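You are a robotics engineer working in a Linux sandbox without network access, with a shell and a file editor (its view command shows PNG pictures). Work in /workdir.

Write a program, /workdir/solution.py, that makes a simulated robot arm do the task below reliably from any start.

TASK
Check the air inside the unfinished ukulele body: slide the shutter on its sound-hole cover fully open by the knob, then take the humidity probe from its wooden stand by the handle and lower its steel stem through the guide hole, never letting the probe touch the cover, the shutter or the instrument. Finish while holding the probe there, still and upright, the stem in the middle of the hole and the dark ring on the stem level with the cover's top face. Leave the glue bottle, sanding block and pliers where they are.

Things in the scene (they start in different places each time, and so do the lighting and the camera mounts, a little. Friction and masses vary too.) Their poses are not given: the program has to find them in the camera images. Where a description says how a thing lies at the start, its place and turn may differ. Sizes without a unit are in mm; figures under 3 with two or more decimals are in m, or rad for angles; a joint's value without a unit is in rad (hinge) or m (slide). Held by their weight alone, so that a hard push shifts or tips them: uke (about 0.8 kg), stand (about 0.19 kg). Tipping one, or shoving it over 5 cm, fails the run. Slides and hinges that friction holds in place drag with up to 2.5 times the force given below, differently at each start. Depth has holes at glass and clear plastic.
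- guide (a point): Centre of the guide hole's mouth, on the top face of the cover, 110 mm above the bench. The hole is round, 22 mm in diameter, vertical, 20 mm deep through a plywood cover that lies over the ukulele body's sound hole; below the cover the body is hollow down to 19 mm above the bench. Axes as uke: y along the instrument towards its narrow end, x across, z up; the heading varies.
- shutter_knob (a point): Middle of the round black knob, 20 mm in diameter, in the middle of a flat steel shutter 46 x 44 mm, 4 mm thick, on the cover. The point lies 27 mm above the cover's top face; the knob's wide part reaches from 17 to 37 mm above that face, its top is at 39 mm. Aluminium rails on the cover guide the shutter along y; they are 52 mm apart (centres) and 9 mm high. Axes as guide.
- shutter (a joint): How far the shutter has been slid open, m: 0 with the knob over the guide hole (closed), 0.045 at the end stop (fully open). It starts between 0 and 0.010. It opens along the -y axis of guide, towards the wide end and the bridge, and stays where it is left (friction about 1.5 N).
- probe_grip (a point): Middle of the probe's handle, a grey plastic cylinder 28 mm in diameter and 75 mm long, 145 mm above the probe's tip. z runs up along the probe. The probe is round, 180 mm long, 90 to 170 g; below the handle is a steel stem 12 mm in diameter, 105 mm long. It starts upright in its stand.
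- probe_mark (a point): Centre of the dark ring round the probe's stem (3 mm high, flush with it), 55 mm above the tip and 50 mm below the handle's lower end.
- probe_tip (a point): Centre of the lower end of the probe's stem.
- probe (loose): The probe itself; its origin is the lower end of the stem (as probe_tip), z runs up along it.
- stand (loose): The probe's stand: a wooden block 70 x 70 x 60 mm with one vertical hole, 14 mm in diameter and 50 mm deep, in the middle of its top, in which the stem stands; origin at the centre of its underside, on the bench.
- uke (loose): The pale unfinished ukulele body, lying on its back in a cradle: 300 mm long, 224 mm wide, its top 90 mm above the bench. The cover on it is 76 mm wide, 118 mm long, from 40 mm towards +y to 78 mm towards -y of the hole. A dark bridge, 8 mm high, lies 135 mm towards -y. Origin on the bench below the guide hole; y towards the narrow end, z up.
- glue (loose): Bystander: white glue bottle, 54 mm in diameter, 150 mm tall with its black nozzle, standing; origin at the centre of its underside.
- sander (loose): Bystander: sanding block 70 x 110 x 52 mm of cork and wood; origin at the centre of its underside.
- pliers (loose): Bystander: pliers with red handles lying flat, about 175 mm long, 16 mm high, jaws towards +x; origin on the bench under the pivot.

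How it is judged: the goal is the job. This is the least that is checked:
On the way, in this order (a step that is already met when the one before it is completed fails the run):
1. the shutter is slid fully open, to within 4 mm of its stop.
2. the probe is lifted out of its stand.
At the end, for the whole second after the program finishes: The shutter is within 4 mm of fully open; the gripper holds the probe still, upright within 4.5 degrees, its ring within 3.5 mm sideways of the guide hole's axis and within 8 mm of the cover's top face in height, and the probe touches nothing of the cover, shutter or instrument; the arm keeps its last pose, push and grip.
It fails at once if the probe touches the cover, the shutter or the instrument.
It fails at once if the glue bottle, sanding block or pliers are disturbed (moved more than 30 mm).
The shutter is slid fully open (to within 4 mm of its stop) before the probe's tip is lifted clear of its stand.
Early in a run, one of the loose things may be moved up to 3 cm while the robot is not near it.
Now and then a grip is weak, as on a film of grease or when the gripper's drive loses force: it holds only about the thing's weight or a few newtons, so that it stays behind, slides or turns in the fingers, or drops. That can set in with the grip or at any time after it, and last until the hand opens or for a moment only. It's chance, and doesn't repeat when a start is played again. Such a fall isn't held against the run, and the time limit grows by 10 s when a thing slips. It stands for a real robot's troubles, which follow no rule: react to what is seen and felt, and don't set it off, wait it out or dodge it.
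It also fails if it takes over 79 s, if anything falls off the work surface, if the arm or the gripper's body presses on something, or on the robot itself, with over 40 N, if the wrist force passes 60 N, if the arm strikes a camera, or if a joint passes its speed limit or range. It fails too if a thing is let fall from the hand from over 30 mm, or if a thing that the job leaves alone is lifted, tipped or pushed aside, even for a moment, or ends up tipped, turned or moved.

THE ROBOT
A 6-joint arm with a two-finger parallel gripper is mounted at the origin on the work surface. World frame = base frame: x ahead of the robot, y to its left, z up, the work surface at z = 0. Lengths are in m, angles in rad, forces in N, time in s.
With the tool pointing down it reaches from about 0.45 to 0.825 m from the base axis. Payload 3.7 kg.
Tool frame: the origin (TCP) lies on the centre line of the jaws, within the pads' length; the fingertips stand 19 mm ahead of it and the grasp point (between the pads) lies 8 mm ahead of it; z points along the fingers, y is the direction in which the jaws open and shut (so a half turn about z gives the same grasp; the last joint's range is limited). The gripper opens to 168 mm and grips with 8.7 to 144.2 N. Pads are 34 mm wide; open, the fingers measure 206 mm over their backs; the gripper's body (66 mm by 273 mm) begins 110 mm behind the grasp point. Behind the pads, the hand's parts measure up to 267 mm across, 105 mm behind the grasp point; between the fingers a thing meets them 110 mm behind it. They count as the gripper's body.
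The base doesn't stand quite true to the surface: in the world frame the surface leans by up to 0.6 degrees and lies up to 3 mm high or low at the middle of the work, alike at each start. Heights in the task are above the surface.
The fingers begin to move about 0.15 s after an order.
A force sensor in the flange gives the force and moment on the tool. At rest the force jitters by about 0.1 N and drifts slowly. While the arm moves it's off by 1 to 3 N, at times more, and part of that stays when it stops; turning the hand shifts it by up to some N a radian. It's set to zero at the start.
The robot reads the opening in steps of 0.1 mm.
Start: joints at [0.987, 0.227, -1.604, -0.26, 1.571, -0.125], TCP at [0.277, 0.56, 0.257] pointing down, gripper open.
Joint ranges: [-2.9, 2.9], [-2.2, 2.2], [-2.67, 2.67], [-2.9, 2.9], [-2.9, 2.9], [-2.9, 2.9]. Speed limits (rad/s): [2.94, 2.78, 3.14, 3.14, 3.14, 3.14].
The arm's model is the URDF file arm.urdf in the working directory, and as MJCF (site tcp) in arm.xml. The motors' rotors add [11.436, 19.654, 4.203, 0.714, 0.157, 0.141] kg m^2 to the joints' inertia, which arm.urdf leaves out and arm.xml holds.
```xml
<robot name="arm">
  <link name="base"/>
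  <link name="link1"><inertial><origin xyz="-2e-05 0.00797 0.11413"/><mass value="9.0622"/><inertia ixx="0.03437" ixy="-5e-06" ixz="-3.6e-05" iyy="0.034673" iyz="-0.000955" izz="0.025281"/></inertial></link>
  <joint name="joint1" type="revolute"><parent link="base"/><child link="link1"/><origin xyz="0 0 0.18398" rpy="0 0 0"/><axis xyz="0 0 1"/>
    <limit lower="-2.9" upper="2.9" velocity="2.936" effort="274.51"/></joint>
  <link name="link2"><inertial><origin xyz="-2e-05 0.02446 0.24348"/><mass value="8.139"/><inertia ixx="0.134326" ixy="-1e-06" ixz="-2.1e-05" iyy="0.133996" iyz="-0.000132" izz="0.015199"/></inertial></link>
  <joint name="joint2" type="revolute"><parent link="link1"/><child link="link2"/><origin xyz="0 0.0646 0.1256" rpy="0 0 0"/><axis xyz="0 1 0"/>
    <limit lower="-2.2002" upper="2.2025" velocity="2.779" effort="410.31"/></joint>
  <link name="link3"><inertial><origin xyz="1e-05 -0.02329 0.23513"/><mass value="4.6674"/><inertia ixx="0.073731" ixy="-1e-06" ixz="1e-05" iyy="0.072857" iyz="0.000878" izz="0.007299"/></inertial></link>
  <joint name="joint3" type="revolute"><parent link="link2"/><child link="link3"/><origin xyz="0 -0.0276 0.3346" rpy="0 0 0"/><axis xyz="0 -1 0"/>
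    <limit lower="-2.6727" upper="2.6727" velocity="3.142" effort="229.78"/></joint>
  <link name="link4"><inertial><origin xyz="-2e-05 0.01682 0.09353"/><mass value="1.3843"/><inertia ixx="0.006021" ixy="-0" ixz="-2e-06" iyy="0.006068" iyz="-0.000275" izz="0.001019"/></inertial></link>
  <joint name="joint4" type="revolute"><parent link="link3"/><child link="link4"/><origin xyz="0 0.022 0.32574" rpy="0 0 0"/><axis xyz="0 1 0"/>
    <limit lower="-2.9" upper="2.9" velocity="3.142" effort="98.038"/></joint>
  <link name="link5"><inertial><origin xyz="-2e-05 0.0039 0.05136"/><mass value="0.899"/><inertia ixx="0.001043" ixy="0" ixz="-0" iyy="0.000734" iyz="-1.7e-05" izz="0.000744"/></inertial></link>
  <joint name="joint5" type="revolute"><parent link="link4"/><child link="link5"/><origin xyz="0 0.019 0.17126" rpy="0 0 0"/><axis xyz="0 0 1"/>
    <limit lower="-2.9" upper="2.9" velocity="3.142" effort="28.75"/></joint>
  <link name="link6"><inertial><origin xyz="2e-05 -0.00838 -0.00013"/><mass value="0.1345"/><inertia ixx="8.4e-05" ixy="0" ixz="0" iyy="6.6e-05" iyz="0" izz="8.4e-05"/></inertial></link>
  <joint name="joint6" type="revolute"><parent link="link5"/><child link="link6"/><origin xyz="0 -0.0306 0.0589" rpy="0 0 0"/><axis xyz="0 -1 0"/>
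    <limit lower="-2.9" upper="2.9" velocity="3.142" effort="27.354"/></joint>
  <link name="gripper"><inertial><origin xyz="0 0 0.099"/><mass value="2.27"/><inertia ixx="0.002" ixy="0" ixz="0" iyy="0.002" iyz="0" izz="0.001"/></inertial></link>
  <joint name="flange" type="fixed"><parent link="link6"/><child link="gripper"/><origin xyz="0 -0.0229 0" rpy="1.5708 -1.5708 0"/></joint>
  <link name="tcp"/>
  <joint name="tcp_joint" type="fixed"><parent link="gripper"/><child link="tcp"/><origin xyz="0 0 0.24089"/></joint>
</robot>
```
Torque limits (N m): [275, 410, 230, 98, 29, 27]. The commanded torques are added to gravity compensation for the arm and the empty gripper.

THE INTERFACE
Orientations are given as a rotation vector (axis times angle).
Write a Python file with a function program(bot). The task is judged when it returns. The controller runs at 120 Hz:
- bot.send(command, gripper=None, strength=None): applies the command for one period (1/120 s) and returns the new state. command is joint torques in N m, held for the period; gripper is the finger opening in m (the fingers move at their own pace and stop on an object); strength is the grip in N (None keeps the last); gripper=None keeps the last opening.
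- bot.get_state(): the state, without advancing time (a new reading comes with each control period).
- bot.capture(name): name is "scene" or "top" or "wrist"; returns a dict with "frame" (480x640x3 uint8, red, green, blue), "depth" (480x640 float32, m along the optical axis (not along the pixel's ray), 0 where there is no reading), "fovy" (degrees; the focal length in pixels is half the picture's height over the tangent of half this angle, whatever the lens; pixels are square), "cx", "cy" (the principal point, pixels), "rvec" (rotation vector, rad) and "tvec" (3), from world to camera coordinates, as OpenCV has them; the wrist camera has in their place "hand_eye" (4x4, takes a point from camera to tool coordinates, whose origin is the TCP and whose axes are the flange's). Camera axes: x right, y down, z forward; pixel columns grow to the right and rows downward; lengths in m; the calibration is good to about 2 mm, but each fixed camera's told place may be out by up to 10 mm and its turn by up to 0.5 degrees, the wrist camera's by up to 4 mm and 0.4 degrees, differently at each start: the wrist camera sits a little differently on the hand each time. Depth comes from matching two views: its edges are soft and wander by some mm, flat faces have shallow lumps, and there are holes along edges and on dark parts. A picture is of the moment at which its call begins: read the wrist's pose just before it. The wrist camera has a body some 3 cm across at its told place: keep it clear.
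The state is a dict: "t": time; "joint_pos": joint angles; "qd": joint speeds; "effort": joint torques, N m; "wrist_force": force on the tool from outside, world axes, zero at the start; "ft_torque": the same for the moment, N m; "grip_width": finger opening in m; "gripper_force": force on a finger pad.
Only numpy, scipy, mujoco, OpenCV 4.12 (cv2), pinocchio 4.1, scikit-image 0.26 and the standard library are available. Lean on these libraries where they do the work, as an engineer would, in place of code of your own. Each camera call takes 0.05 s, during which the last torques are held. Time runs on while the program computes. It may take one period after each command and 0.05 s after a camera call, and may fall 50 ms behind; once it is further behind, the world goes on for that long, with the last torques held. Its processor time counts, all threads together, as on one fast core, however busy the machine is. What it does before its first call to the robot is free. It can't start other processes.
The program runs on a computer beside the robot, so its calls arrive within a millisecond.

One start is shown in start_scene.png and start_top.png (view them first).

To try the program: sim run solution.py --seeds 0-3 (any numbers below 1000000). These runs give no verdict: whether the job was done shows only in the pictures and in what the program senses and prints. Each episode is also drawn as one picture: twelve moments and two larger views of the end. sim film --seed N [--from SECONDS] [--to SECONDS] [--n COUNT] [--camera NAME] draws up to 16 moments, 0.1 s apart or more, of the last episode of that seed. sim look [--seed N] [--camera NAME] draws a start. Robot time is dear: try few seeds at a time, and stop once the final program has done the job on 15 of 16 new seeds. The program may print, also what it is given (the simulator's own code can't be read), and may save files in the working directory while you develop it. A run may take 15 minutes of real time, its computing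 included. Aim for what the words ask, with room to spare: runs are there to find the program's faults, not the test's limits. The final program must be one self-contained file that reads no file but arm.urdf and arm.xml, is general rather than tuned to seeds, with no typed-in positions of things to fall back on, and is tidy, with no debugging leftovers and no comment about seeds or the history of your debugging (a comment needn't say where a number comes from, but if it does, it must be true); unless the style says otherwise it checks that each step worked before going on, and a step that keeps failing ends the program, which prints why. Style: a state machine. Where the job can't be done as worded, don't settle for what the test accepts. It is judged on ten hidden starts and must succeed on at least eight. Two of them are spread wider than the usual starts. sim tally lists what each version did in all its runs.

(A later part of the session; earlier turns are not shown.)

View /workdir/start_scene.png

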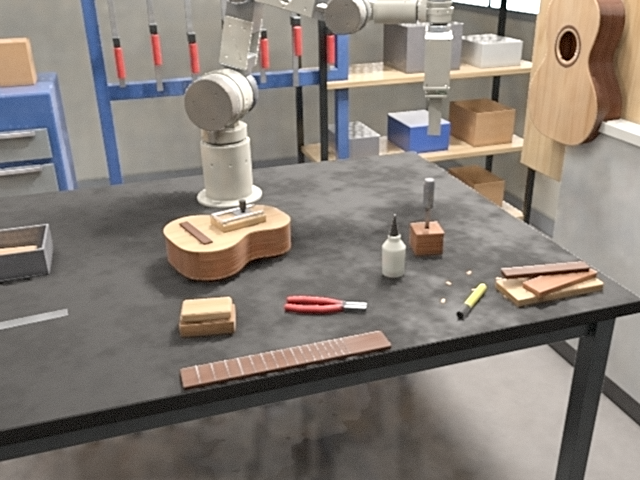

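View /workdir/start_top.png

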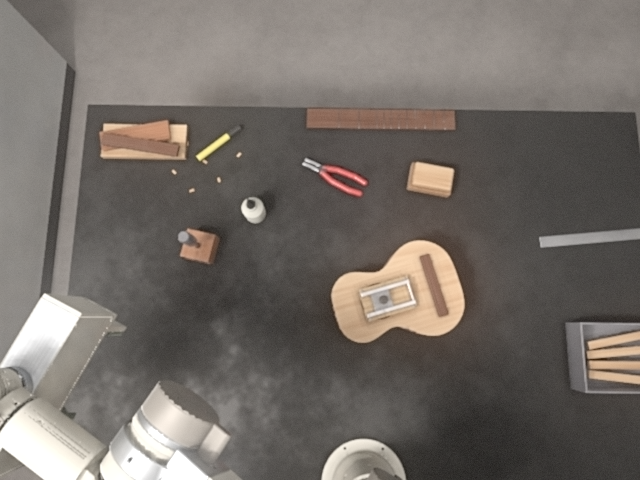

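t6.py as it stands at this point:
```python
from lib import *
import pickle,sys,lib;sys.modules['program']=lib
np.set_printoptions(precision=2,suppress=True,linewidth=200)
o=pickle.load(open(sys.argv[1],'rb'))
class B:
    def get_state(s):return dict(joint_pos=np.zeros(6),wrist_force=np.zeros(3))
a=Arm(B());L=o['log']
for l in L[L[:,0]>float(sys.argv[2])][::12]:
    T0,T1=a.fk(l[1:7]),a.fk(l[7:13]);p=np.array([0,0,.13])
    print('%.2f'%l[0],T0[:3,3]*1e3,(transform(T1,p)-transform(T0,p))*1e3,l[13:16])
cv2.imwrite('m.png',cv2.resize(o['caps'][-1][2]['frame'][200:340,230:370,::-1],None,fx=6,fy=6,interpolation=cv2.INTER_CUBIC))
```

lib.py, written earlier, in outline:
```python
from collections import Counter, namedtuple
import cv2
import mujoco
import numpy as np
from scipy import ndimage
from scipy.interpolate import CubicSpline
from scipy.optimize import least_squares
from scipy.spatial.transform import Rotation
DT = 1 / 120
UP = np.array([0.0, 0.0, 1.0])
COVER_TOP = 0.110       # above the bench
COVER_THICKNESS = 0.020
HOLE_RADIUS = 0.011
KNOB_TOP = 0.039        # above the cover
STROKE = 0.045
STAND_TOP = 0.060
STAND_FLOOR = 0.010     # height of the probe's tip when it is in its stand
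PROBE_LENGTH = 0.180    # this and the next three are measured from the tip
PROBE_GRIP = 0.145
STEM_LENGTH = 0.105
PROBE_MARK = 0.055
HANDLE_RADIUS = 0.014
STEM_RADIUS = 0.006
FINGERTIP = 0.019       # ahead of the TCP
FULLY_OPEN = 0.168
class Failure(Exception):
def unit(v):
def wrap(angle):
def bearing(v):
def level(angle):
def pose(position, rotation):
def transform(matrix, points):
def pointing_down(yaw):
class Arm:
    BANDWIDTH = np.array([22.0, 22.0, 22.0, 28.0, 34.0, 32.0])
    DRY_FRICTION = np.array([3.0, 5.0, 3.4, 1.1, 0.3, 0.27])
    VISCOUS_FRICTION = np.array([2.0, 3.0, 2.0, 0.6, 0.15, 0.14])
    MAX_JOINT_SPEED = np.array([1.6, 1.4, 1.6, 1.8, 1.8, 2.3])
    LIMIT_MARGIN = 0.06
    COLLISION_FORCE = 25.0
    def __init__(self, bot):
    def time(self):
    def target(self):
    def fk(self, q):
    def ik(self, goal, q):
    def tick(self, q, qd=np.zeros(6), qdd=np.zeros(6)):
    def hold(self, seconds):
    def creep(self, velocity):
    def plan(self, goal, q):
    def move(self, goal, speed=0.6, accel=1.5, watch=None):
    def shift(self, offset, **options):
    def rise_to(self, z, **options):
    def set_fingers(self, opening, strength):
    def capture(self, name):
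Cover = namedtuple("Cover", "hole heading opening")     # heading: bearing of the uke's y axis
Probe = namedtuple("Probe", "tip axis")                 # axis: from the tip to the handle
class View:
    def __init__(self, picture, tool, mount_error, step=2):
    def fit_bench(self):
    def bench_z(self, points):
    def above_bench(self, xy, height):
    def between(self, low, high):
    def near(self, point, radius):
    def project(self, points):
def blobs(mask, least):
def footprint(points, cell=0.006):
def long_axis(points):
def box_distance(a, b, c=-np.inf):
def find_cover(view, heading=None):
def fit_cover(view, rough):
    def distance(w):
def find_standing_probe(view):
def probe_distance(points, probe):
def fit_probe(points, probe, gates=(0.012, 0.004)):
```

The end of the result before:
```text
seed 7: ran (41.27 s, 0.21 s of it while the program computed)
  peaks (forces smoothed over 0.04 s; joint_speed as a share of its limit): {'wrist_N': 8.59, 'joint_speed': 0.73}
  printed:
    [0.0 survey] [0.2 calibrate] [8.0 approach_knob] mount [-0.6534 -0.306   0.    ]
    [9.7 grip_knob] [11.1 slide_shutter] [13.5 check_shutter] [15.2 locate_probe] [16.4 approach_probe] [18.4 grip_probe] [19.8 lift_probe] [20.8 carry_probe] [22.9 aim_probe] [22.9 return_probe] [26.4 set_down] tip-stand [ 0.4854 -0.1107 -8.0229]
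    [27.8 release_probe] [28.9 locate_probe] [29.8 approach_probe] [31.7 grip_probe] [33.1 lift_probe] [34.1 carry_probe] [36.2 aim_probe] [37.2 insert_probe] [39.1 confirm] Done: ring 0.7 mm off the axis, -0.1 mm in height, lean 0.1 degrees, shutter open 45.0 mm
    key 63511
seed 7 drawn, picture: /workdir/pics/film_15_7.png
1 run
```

```bash
cd /workdir; cat > f_drop.py <<'E'
KEEP=True
class DevJob(Job):
    n=0
    def carry_probe(s):
        s.n+=1
        if s.n==1:
            a=s.arm; s.lift_clear(None)
            v=s.look(); rng=np.random.default_rng(int(s.stand[0]*1e6))
            top=s.look('top'); P=np.vstack([v.points[v.between(.008,.2)],top.points[top.between(.012,.16)]])[::5]
            for i in range(500):
                p=np.r_[rng.uniform(.45,.72),rng.uniform(0,.42),0]; d=level(rng.uniform(-np.pi,np.pi))
                if sideways(p)<.75 and min(np.hypot(*(P-p-k*d)[:,:2].T).min() for k in(0,.06,.12,.18))>.065: break
            print('drop at',p,d); s.yaw=bearing(p)
            a.move(s.upright_at(p+.185*UP)); a.move(holding(Probe(p+.008*UP,unit(UP+.2*d)),s.held,bearing(d)-np.pi*(np.cos(bearing(d)-bearing(p))<0)))
            a.opening=.06; a.hold(1.0); a.shift(.1*UP); a.set_fingers(0.0); s.planned=s.held
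            return s.assess_slip
        return super().carry_probe()
    def grip_probe(s):
        print('probe',s.probe,'held',s.held,'q',s.arm.q); r=super().grip_probe(); print(s.held,s.arm.state['grip_width']); return r
    def measure_cover(s):
        c=super().measure_cover()
        if s.n: print('cover',(c.hole-s.cover.hole)*1e3,s.arm.q,s.held)
        return c
    def refine_cover(s):
        b=s.cover; super().refine_cover(); print('refine',(s.cover.hole-b.hole)*1e3)
E
cat dev.py f_drop.py > dev_d.py; sim run dev_d.py --seeds 12
```

```text
seed 12: ran (21.77 s, 0.49 s of it while the program computed)
  peaks (forces smoothed over 0.04 s; joint_speed as a share of its limit): {'wrist_N': 39.21, 'joint_speed': 0.73}
  printed:
    [0.0 survey] [0.2 calibrate] [7.0 approach_knob] [7.6 grip_knob] [9.1 slide_shutter] [11.2 check_shutter] [12.9 locate_probe] [14.6 approach_probe] [16.4 grip_probe] probe Probe(tip=array([0.5488, 0.3682, 0.0098]), axis=array([-0.0108,  0.017 ,  0.9998])) held Probe(tip=array([-0.  , -0.  ,  0.13]), axis=array([-0.,  0., -1.])) q [ 0.4884  0.3551 -1.5265 -0.3123  1.5507 -0.1026]
    Probe(tip=array([-0.0002, -0.0021,  0.1303]), axis=array([ 0.0039,  0.0231, -0.9997])) 0.027120000000000002
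    [17.9 lift_probe] [18.9 carry_probe] drop at [0.7137 0.2295 0.    ] [-0.6878 -0.7259  0.    ]
    Stopped: the hand ran into something
    key 113740
seed 12 drawn, picture: /workdir/pics/film_16_12.png
1 run
```

```bash
cd /workdir; cat p_head.py p_arm.py p_vis.py > lib.py; python t6.py d/r113740.pkl 20.5; python - <<'E'
from lib import *
import pickle,sys,lib;sys.modules['program']=lib
np.set_printoptions(precision=4,suppress=True,linewidth=200)
o=pickle.load(open('d/r113740.pkl','rb'));print(o['mount'])
for t,n,c,T,h in o['caps']: print(t,n,h)
E
```

View /workdir/pics/film_16_12.png

```text
[ 0.0017 -0.0006  0.    ]
0.15 top None
2.6667 wrist None
5.4417 wrist None
6.9333 wrist None
7.5333 wrist None
12.825 wrist None
14.5083 wrist None
14.9667 wrist None
17.8083 wrist Probe(tip=array([-0.  , -0.  ,  0.13]), axis=array([-0.,  0., -1.]))
17.8667 wrist Probe(tip=array([-0.0002, -0.0021,  0.1303]), axis=array([ 0.0039,  0.0231, -0.9997]))
18.0667 wrist Probe(tip=array([-0.0004, -0.0015,  0.1303]), axis=array([ 0.0058,  0.0186, -0.9998]))
18.2667 wrist Probe(tip=array([-0.0006, -0.002 ,  0.1303]), axis=array([ 0.007 ,  0.0222, -0.9997]))
18.4667 wrist Probe(tip=array([-0.0002, -0.0017,  0.1303]), axis=array([ 0.0042,  0.0196, -0.9998]))
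18.6667 wrist Probe(tip=array([-0.0007, -0.0016,  0.1302]), axis=array([ 0.0077,  0.0208, -0.9998]))
18.8667 wrist Probe(tip=array([-0.0005, -0.0016,  0.1303]), axis=array([ 0.0064,  0.0192, -0.9998]))
19.8917 wrist Probe(tip=array([-0.0007, -0.0016,  0.1304]), axis=array([ 0.0078,  0.0181, -0.9998]))
20.0917 top Probe(tip=array([-0.0007, -0.0016,  0.1304]), axis=array([ 0.0078,  0.0181, -0.9998]))
```

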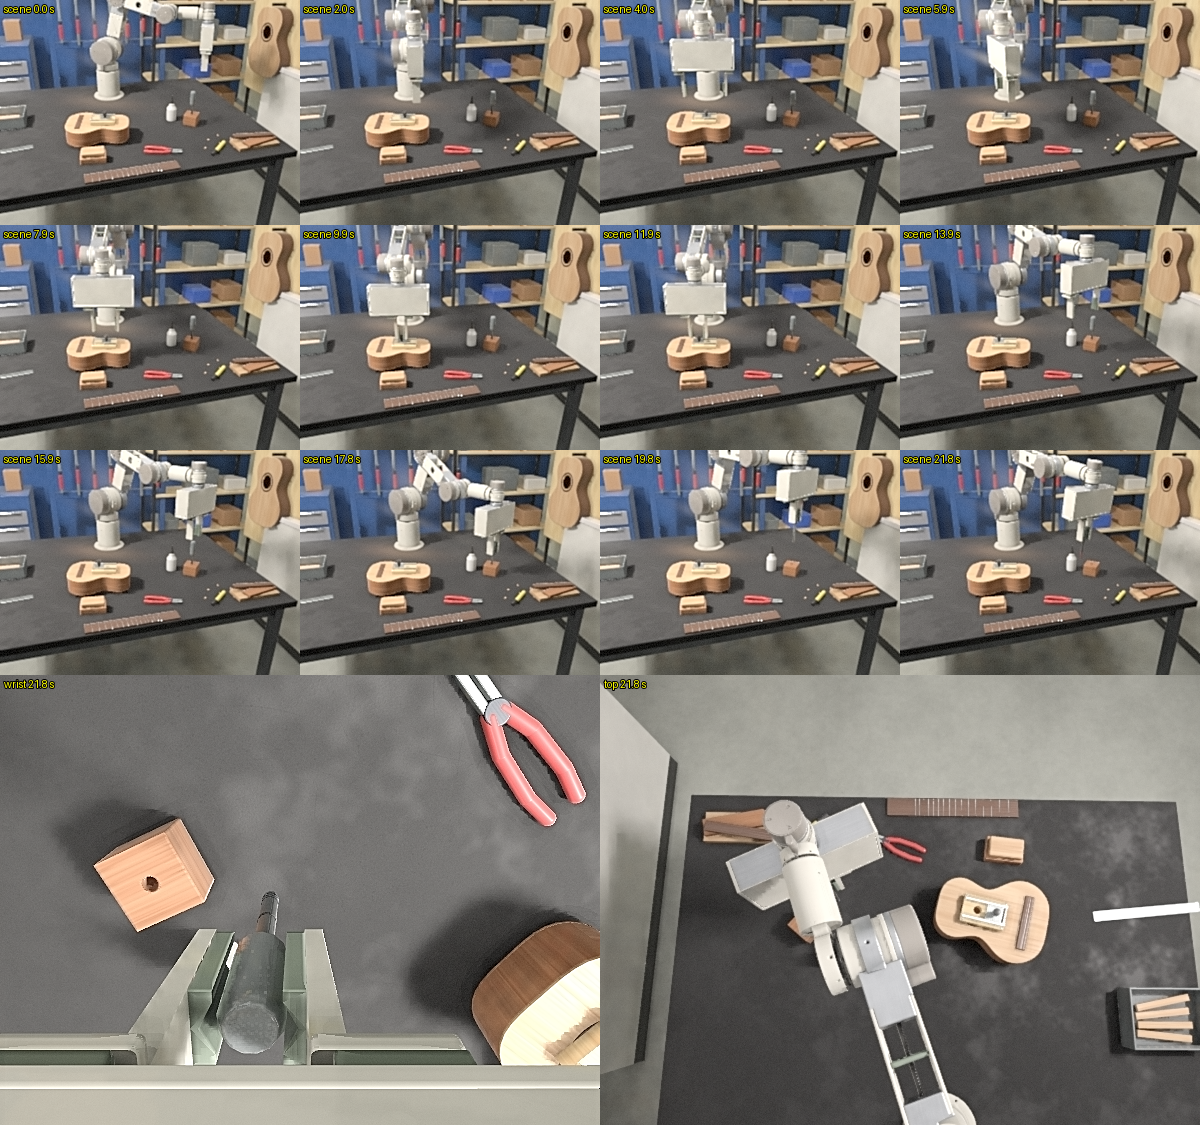

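```bash
cd /workdir; python - <<'E'
from lib import *
import pickle,sys,lib;sys.modules['program']=lib
np.set_printoptions(precision=3,suppress=True,linewidth=200)
o=pickle.load(open('d/r113740.pkl','rb'));L=o['log']
for l in L[-70:][::2]: print('%.3f'%l[0],l[1:7],(l[1:7]-l[7:13])*1e3,l[13:16],l[18:])
d=np.diff(L[:,0]);print([(round(L[i,0],2),round(d[i],2),np.round(np.abs(L[i+1,7:13]-L[i,7:13]).max()*1e3,2)) for i in np.where(d>.065)[0]])
E
```

```text
19.500 [ 0.488  0.312 -1.369 -0.111  1.551 -0.103] [-0.007  0.462 -3.941 -4.292  0.215  0.083] [-0.604  0.464  0.818] [ 0.21  -0.015  0.088 -0.264  0.406  1.954]
19.517 [ 0.488  0.311 -1.361 -0.103  1.551 -0.103] [-0.007  0.378 -3.653 -3.936  0.216  0.067] [-0.91   0.899  0.722] [ 0.21  -0.016  0.085 -0.264  0.422  1.959]
19.533 [ 0.488  0.31  -1.354 -0.095  1.551 -0.103] [-0.008  0.3   -3.293 -3.505  0.217  0.058] [-1.344  0.747  0.889] [ 0.21  -0.017  0.082 -0.262  0.439  1.963]
19.550 [ 0.488  0.31  -1.348 -0.088  1.551 -0.103] [-0.005  0.239 -2.91  -3.069  0.217  0.058] [-0.821  0.11   0.952] [ 0.21  -0.018  0.08  -0.259  0.456  1.967]
19.567 [ 0.488  0.309 -1.342 -0.082  1.551 -0.103] [-0.009  0.197 -2.545 -2.669  0.219  0.057] [-0.514  0.556  1.308] [ 0.21  -0.019  0.078 -0.256  0.472  1.971]
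19.583 [ 0.488  0.309 -1.337 -0.077  1.551 -0.103] [-0.008  0.143 -2.144 -2.23   0.215  0.058] [-0.649  0.736  0.653] [ 0.209 -0.02   0.078 -0.251  0.489  1.975]
19.600 [ 0.488  0.308 -1.333 -0.072  1.551 -0.103] [-0.006  0.103 -1.745 -1.806  0.217  0.056] [-0.141  1.1    0.826] [ 0.209 -0.021  0.079 -0.246  0.506  1.979]
19.617 [ 0.488  0.308 -1.33  -0.069  1.551 -0.103] [-0.002  0.062 -1.374 -1.427  0.216  0.057] [-0.426  1.15   0.854] [ 0.209 -0.022  0.08  -0.24   0.522  1.983]
19.633 [ 0.488  0.308 -1.327 -0.066  1.551 -0.103] [-0.007  0.023 -1.008 -1.046  0.217  0.061] [-0.724  0.73   0.842] [ 0.209 -0.023  0.083 -0.233  0.539  1.987]
19.650 [ 0.488  0.308 -1.325 -0.064  1.551 -0.103] [-0.006 -0.029 -0.671 -0.69   0.213  0.058] [-0.143  0.406  0.472] [ 0.209 -0.025  0.086 -0.226  0.556  1.991]
19.667 [ 0.488  0.308 -1.324 -0.062  1.551 -0.103] [-0.006 -0.079 -0.38  -0.391  0.213  0.057] [0.028 0.654 0.121] [ 0.208 -0.028  0.09  -0.218  0.572  1.995]
19.683 [ 0.488  0.308 -1.323 -0.061  1.551 -0.103] [-0.003 -0.129 -0.136 -0.139  0.218  0.057] [ 0.099  1.038 -0.099] [ 0.208 -0.032  0.095 -0.209  0.589  1.999]
19.700 [ 0.488  0.307 -1.322 -0.061  1.551 -0.103] [-0.007 -0.176  0.057  0.058  0.217  0.057] [-0.103  0.885 -0.99 ] [ 0.208 -0.037  0.1   -0.2    0.605  2.003]
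19.717 [ 0.488  0.307 -1.322 -0.06   1.551 -0.103] [-0.005 -0.2    0.204  0.201  0.218  0.061] [ 0.019  1.066 -1.014] [ 0.208 -0.043  0.106 -0.189  0.622  2.007]
19.733 [ 0.488  0.307 -1.322 -0.06   1.551 -0.103] [-0.006 -0.214  0.253  0.227  0.215  0.059] [-0.324  0.875 -1.866] [ 0.208 -0.05   0.114 -0.177  0.639  2.011]
19.750 [ 0.488  0.307 -1.322 -0.06   1.551 -0.103] [-0.008 -0.213  0.25   0.226  0.216  0.057] [-0.172  0.904 -1.944] [ 0.208 -0.057  0.122 -0.165  0.655  2.015]
19.767 [ 0.488  0.307 -1.322 -0.06   1.551 -0.103] [-0.006 -0.205  0.242  0.236  0.216  0.058] [ 0.154  0.853 -1.394] [ 0.207 -0.064  0.13  -0.153  0.672  2.019]
19.783 [ 0.488  0.307 -1.322 -0.06   1.551 -0.103] [-0.004 -0.209  0.246  0.234  0.217  0.057] [-0.109  0.956 -1.578] [ 0.207 -0.07   0.138 -0.141  0.689  2.023]
19.800 [ 0.488  0.307 -1.322 -0.06   1.551 -0.103] [-0.005 -0.216  0.251  0.225  0.215  0.058] [-0.168  1.137 -1.965] [ 0.207 -0.077  0.146 -0.129  0.705  2.026]
19.817 [ 0.488  0.307 -1.322 -0.06   1.551 -0.103] [-0.007 -0.211  0.246  0.233  0.217  0.057] [ 0.392  0.973 -1.497] [ 0.207 -0.084  0.154 -0.117  0.722  2.03 ]
19.833 [ 0.488  0.307 -1.322 -0.06   1.551 -0.103] [-0.008 -0.207  0.243  0.233  0.214  0.059] [ 0.204  1.066 -1.611] [ 0.207 -0.091  0.162 -0.105  0.739  2.034]
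19.850 [ 0.488  0.307 -1.322 -0.06   1.551 -0.103] [-0.003 -0.212  0.247  0.231  0.216  0.058] [-0.033  1.02  -1.59 ] [ 0.207 -0.097  0.17  -0.093  0.755  2.038]
19.867 [ 0.488  0.307 -1.322 -0.06   1.551 -0.103] [-0.005 -0.212  0.248  0.233  0.216  0.056] [-0.134  1.246 -1.512] [ 0.206 -0.104  0.178 -0.081  0.772  2.042]
19.883 [ 0.488  0.307 -1.322 -0.06   1.551 -0.103] [-0.006 -0.209  0.247  0.233  0.217  0.06 ] [-0.409  0.808 -1.472] [ 0.206 -0.111  0.186 -0.069  0.788  2.046]
19.950 [ 0.488  0.307 -1.322 -0.06   1.551 -0.103] [-0.005 -0.21   0.248  0.229  0.216  0.058] [ 0.034  1.137 -1.808] [ 0.206 -0.118  0.194 -0.056  0.805  2.05 ]
19.967 [ 0.488  0.307 -1.322 -0.06   1.551 -0.103] [-0.006 -0.211  0.246  0.234  0.214  0.058] [-0.138  1.09  -1.211] [ 0.206 -0.124  0.202 -0.044  0.822  2.054]
19.983 [ 0.488  0.307 -1.322 -0.06   1.551 -0.103] [-0.006 -0.208  0.248  0.232  0.214  0.057] [-0.168  0.957 -1.733] [ 0.206 -0.131  0.21  -0.032  0.838  2.058]
20.000 [ 0.488  0.307 -1.322 -0.06   1.551 -0.103] [-0.006 -0.214  0.248  0.233  0.217  0.057] [-0.145  1.023 -1.641] [ 0.206 -0.138  0.218 -0.02   0.855  2.062]
20.017 [ 0.488  0.307 -1.322 -0.06   1.551 -0.103] [-0.007 -0.205  0.247  0.229  0.215  0.058] [-0.234  0.954 -1.783] [ 0.205 -0.145  0.226 -0.008  0.872  2.066]
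20.033 [ 0.488  0.307 -1.322 -0.06   1.551 -0.103] [-0.006 -0.195  0.247  0.233  0.219  0.058] [-0.058  1.32  -1.617] [ 0.205 -0.151  0.234  0.004  0.888  2.07 ]
20.050 [ 0.488  0.307 -1.322 -0.06   1.551 -0.103] [-0.004 -0.187  0.245  0.235  0.217  0.057] [-0.097  0.743 -1.244] [ 0.205 -0.158  0.242  0.016  0.905  2.073]
20.067 [ 0.488  0.307 -1.322 -0.06   1.551 -0.103] [-0.005 -0.181  0.248  0.229  0.213  0.057] [ 0.039  0.861 -1.825] [ 0.205 -0.164  0.249  0.028  0.922  2.077]
20.083 [ 0.488  0.307 -1.322 -0.06   1.551 -0.103] [-0.006 -0.175  0.247  0.233  0.215  0.057] [ 0.048  0.967 -1.387] [ 0.205 -0.169  0.257  0.041  0.938  2.081]
20.450 [ 0.488  0.307 -1.322 -0.06   1.551 -0.103] [-0.004 -0.164  0.248  0.232  0.216  0.058] [-0.131  1.139 -1.445] [ 0.204 -0.175  0.265  0.053  0.955  2.085]
20.467 [ 0.426  0.369 -1.241 -0.043  1.551 -0.102] [-59.982  58.302  75.4    14.457   3.668   1.343] [-51.134  27.969 -23.711] [-1.721  1.724  2.779  0.935  1.05   2.203]
[(np.float64(0.15), np.float64(0.2), np.float64(0.0)), (np.float64(6.93), np.float64(0.11), np.float64(0.12)), (np.float64(20.09), np.float64(0.36), np.float64(0.0))]
```

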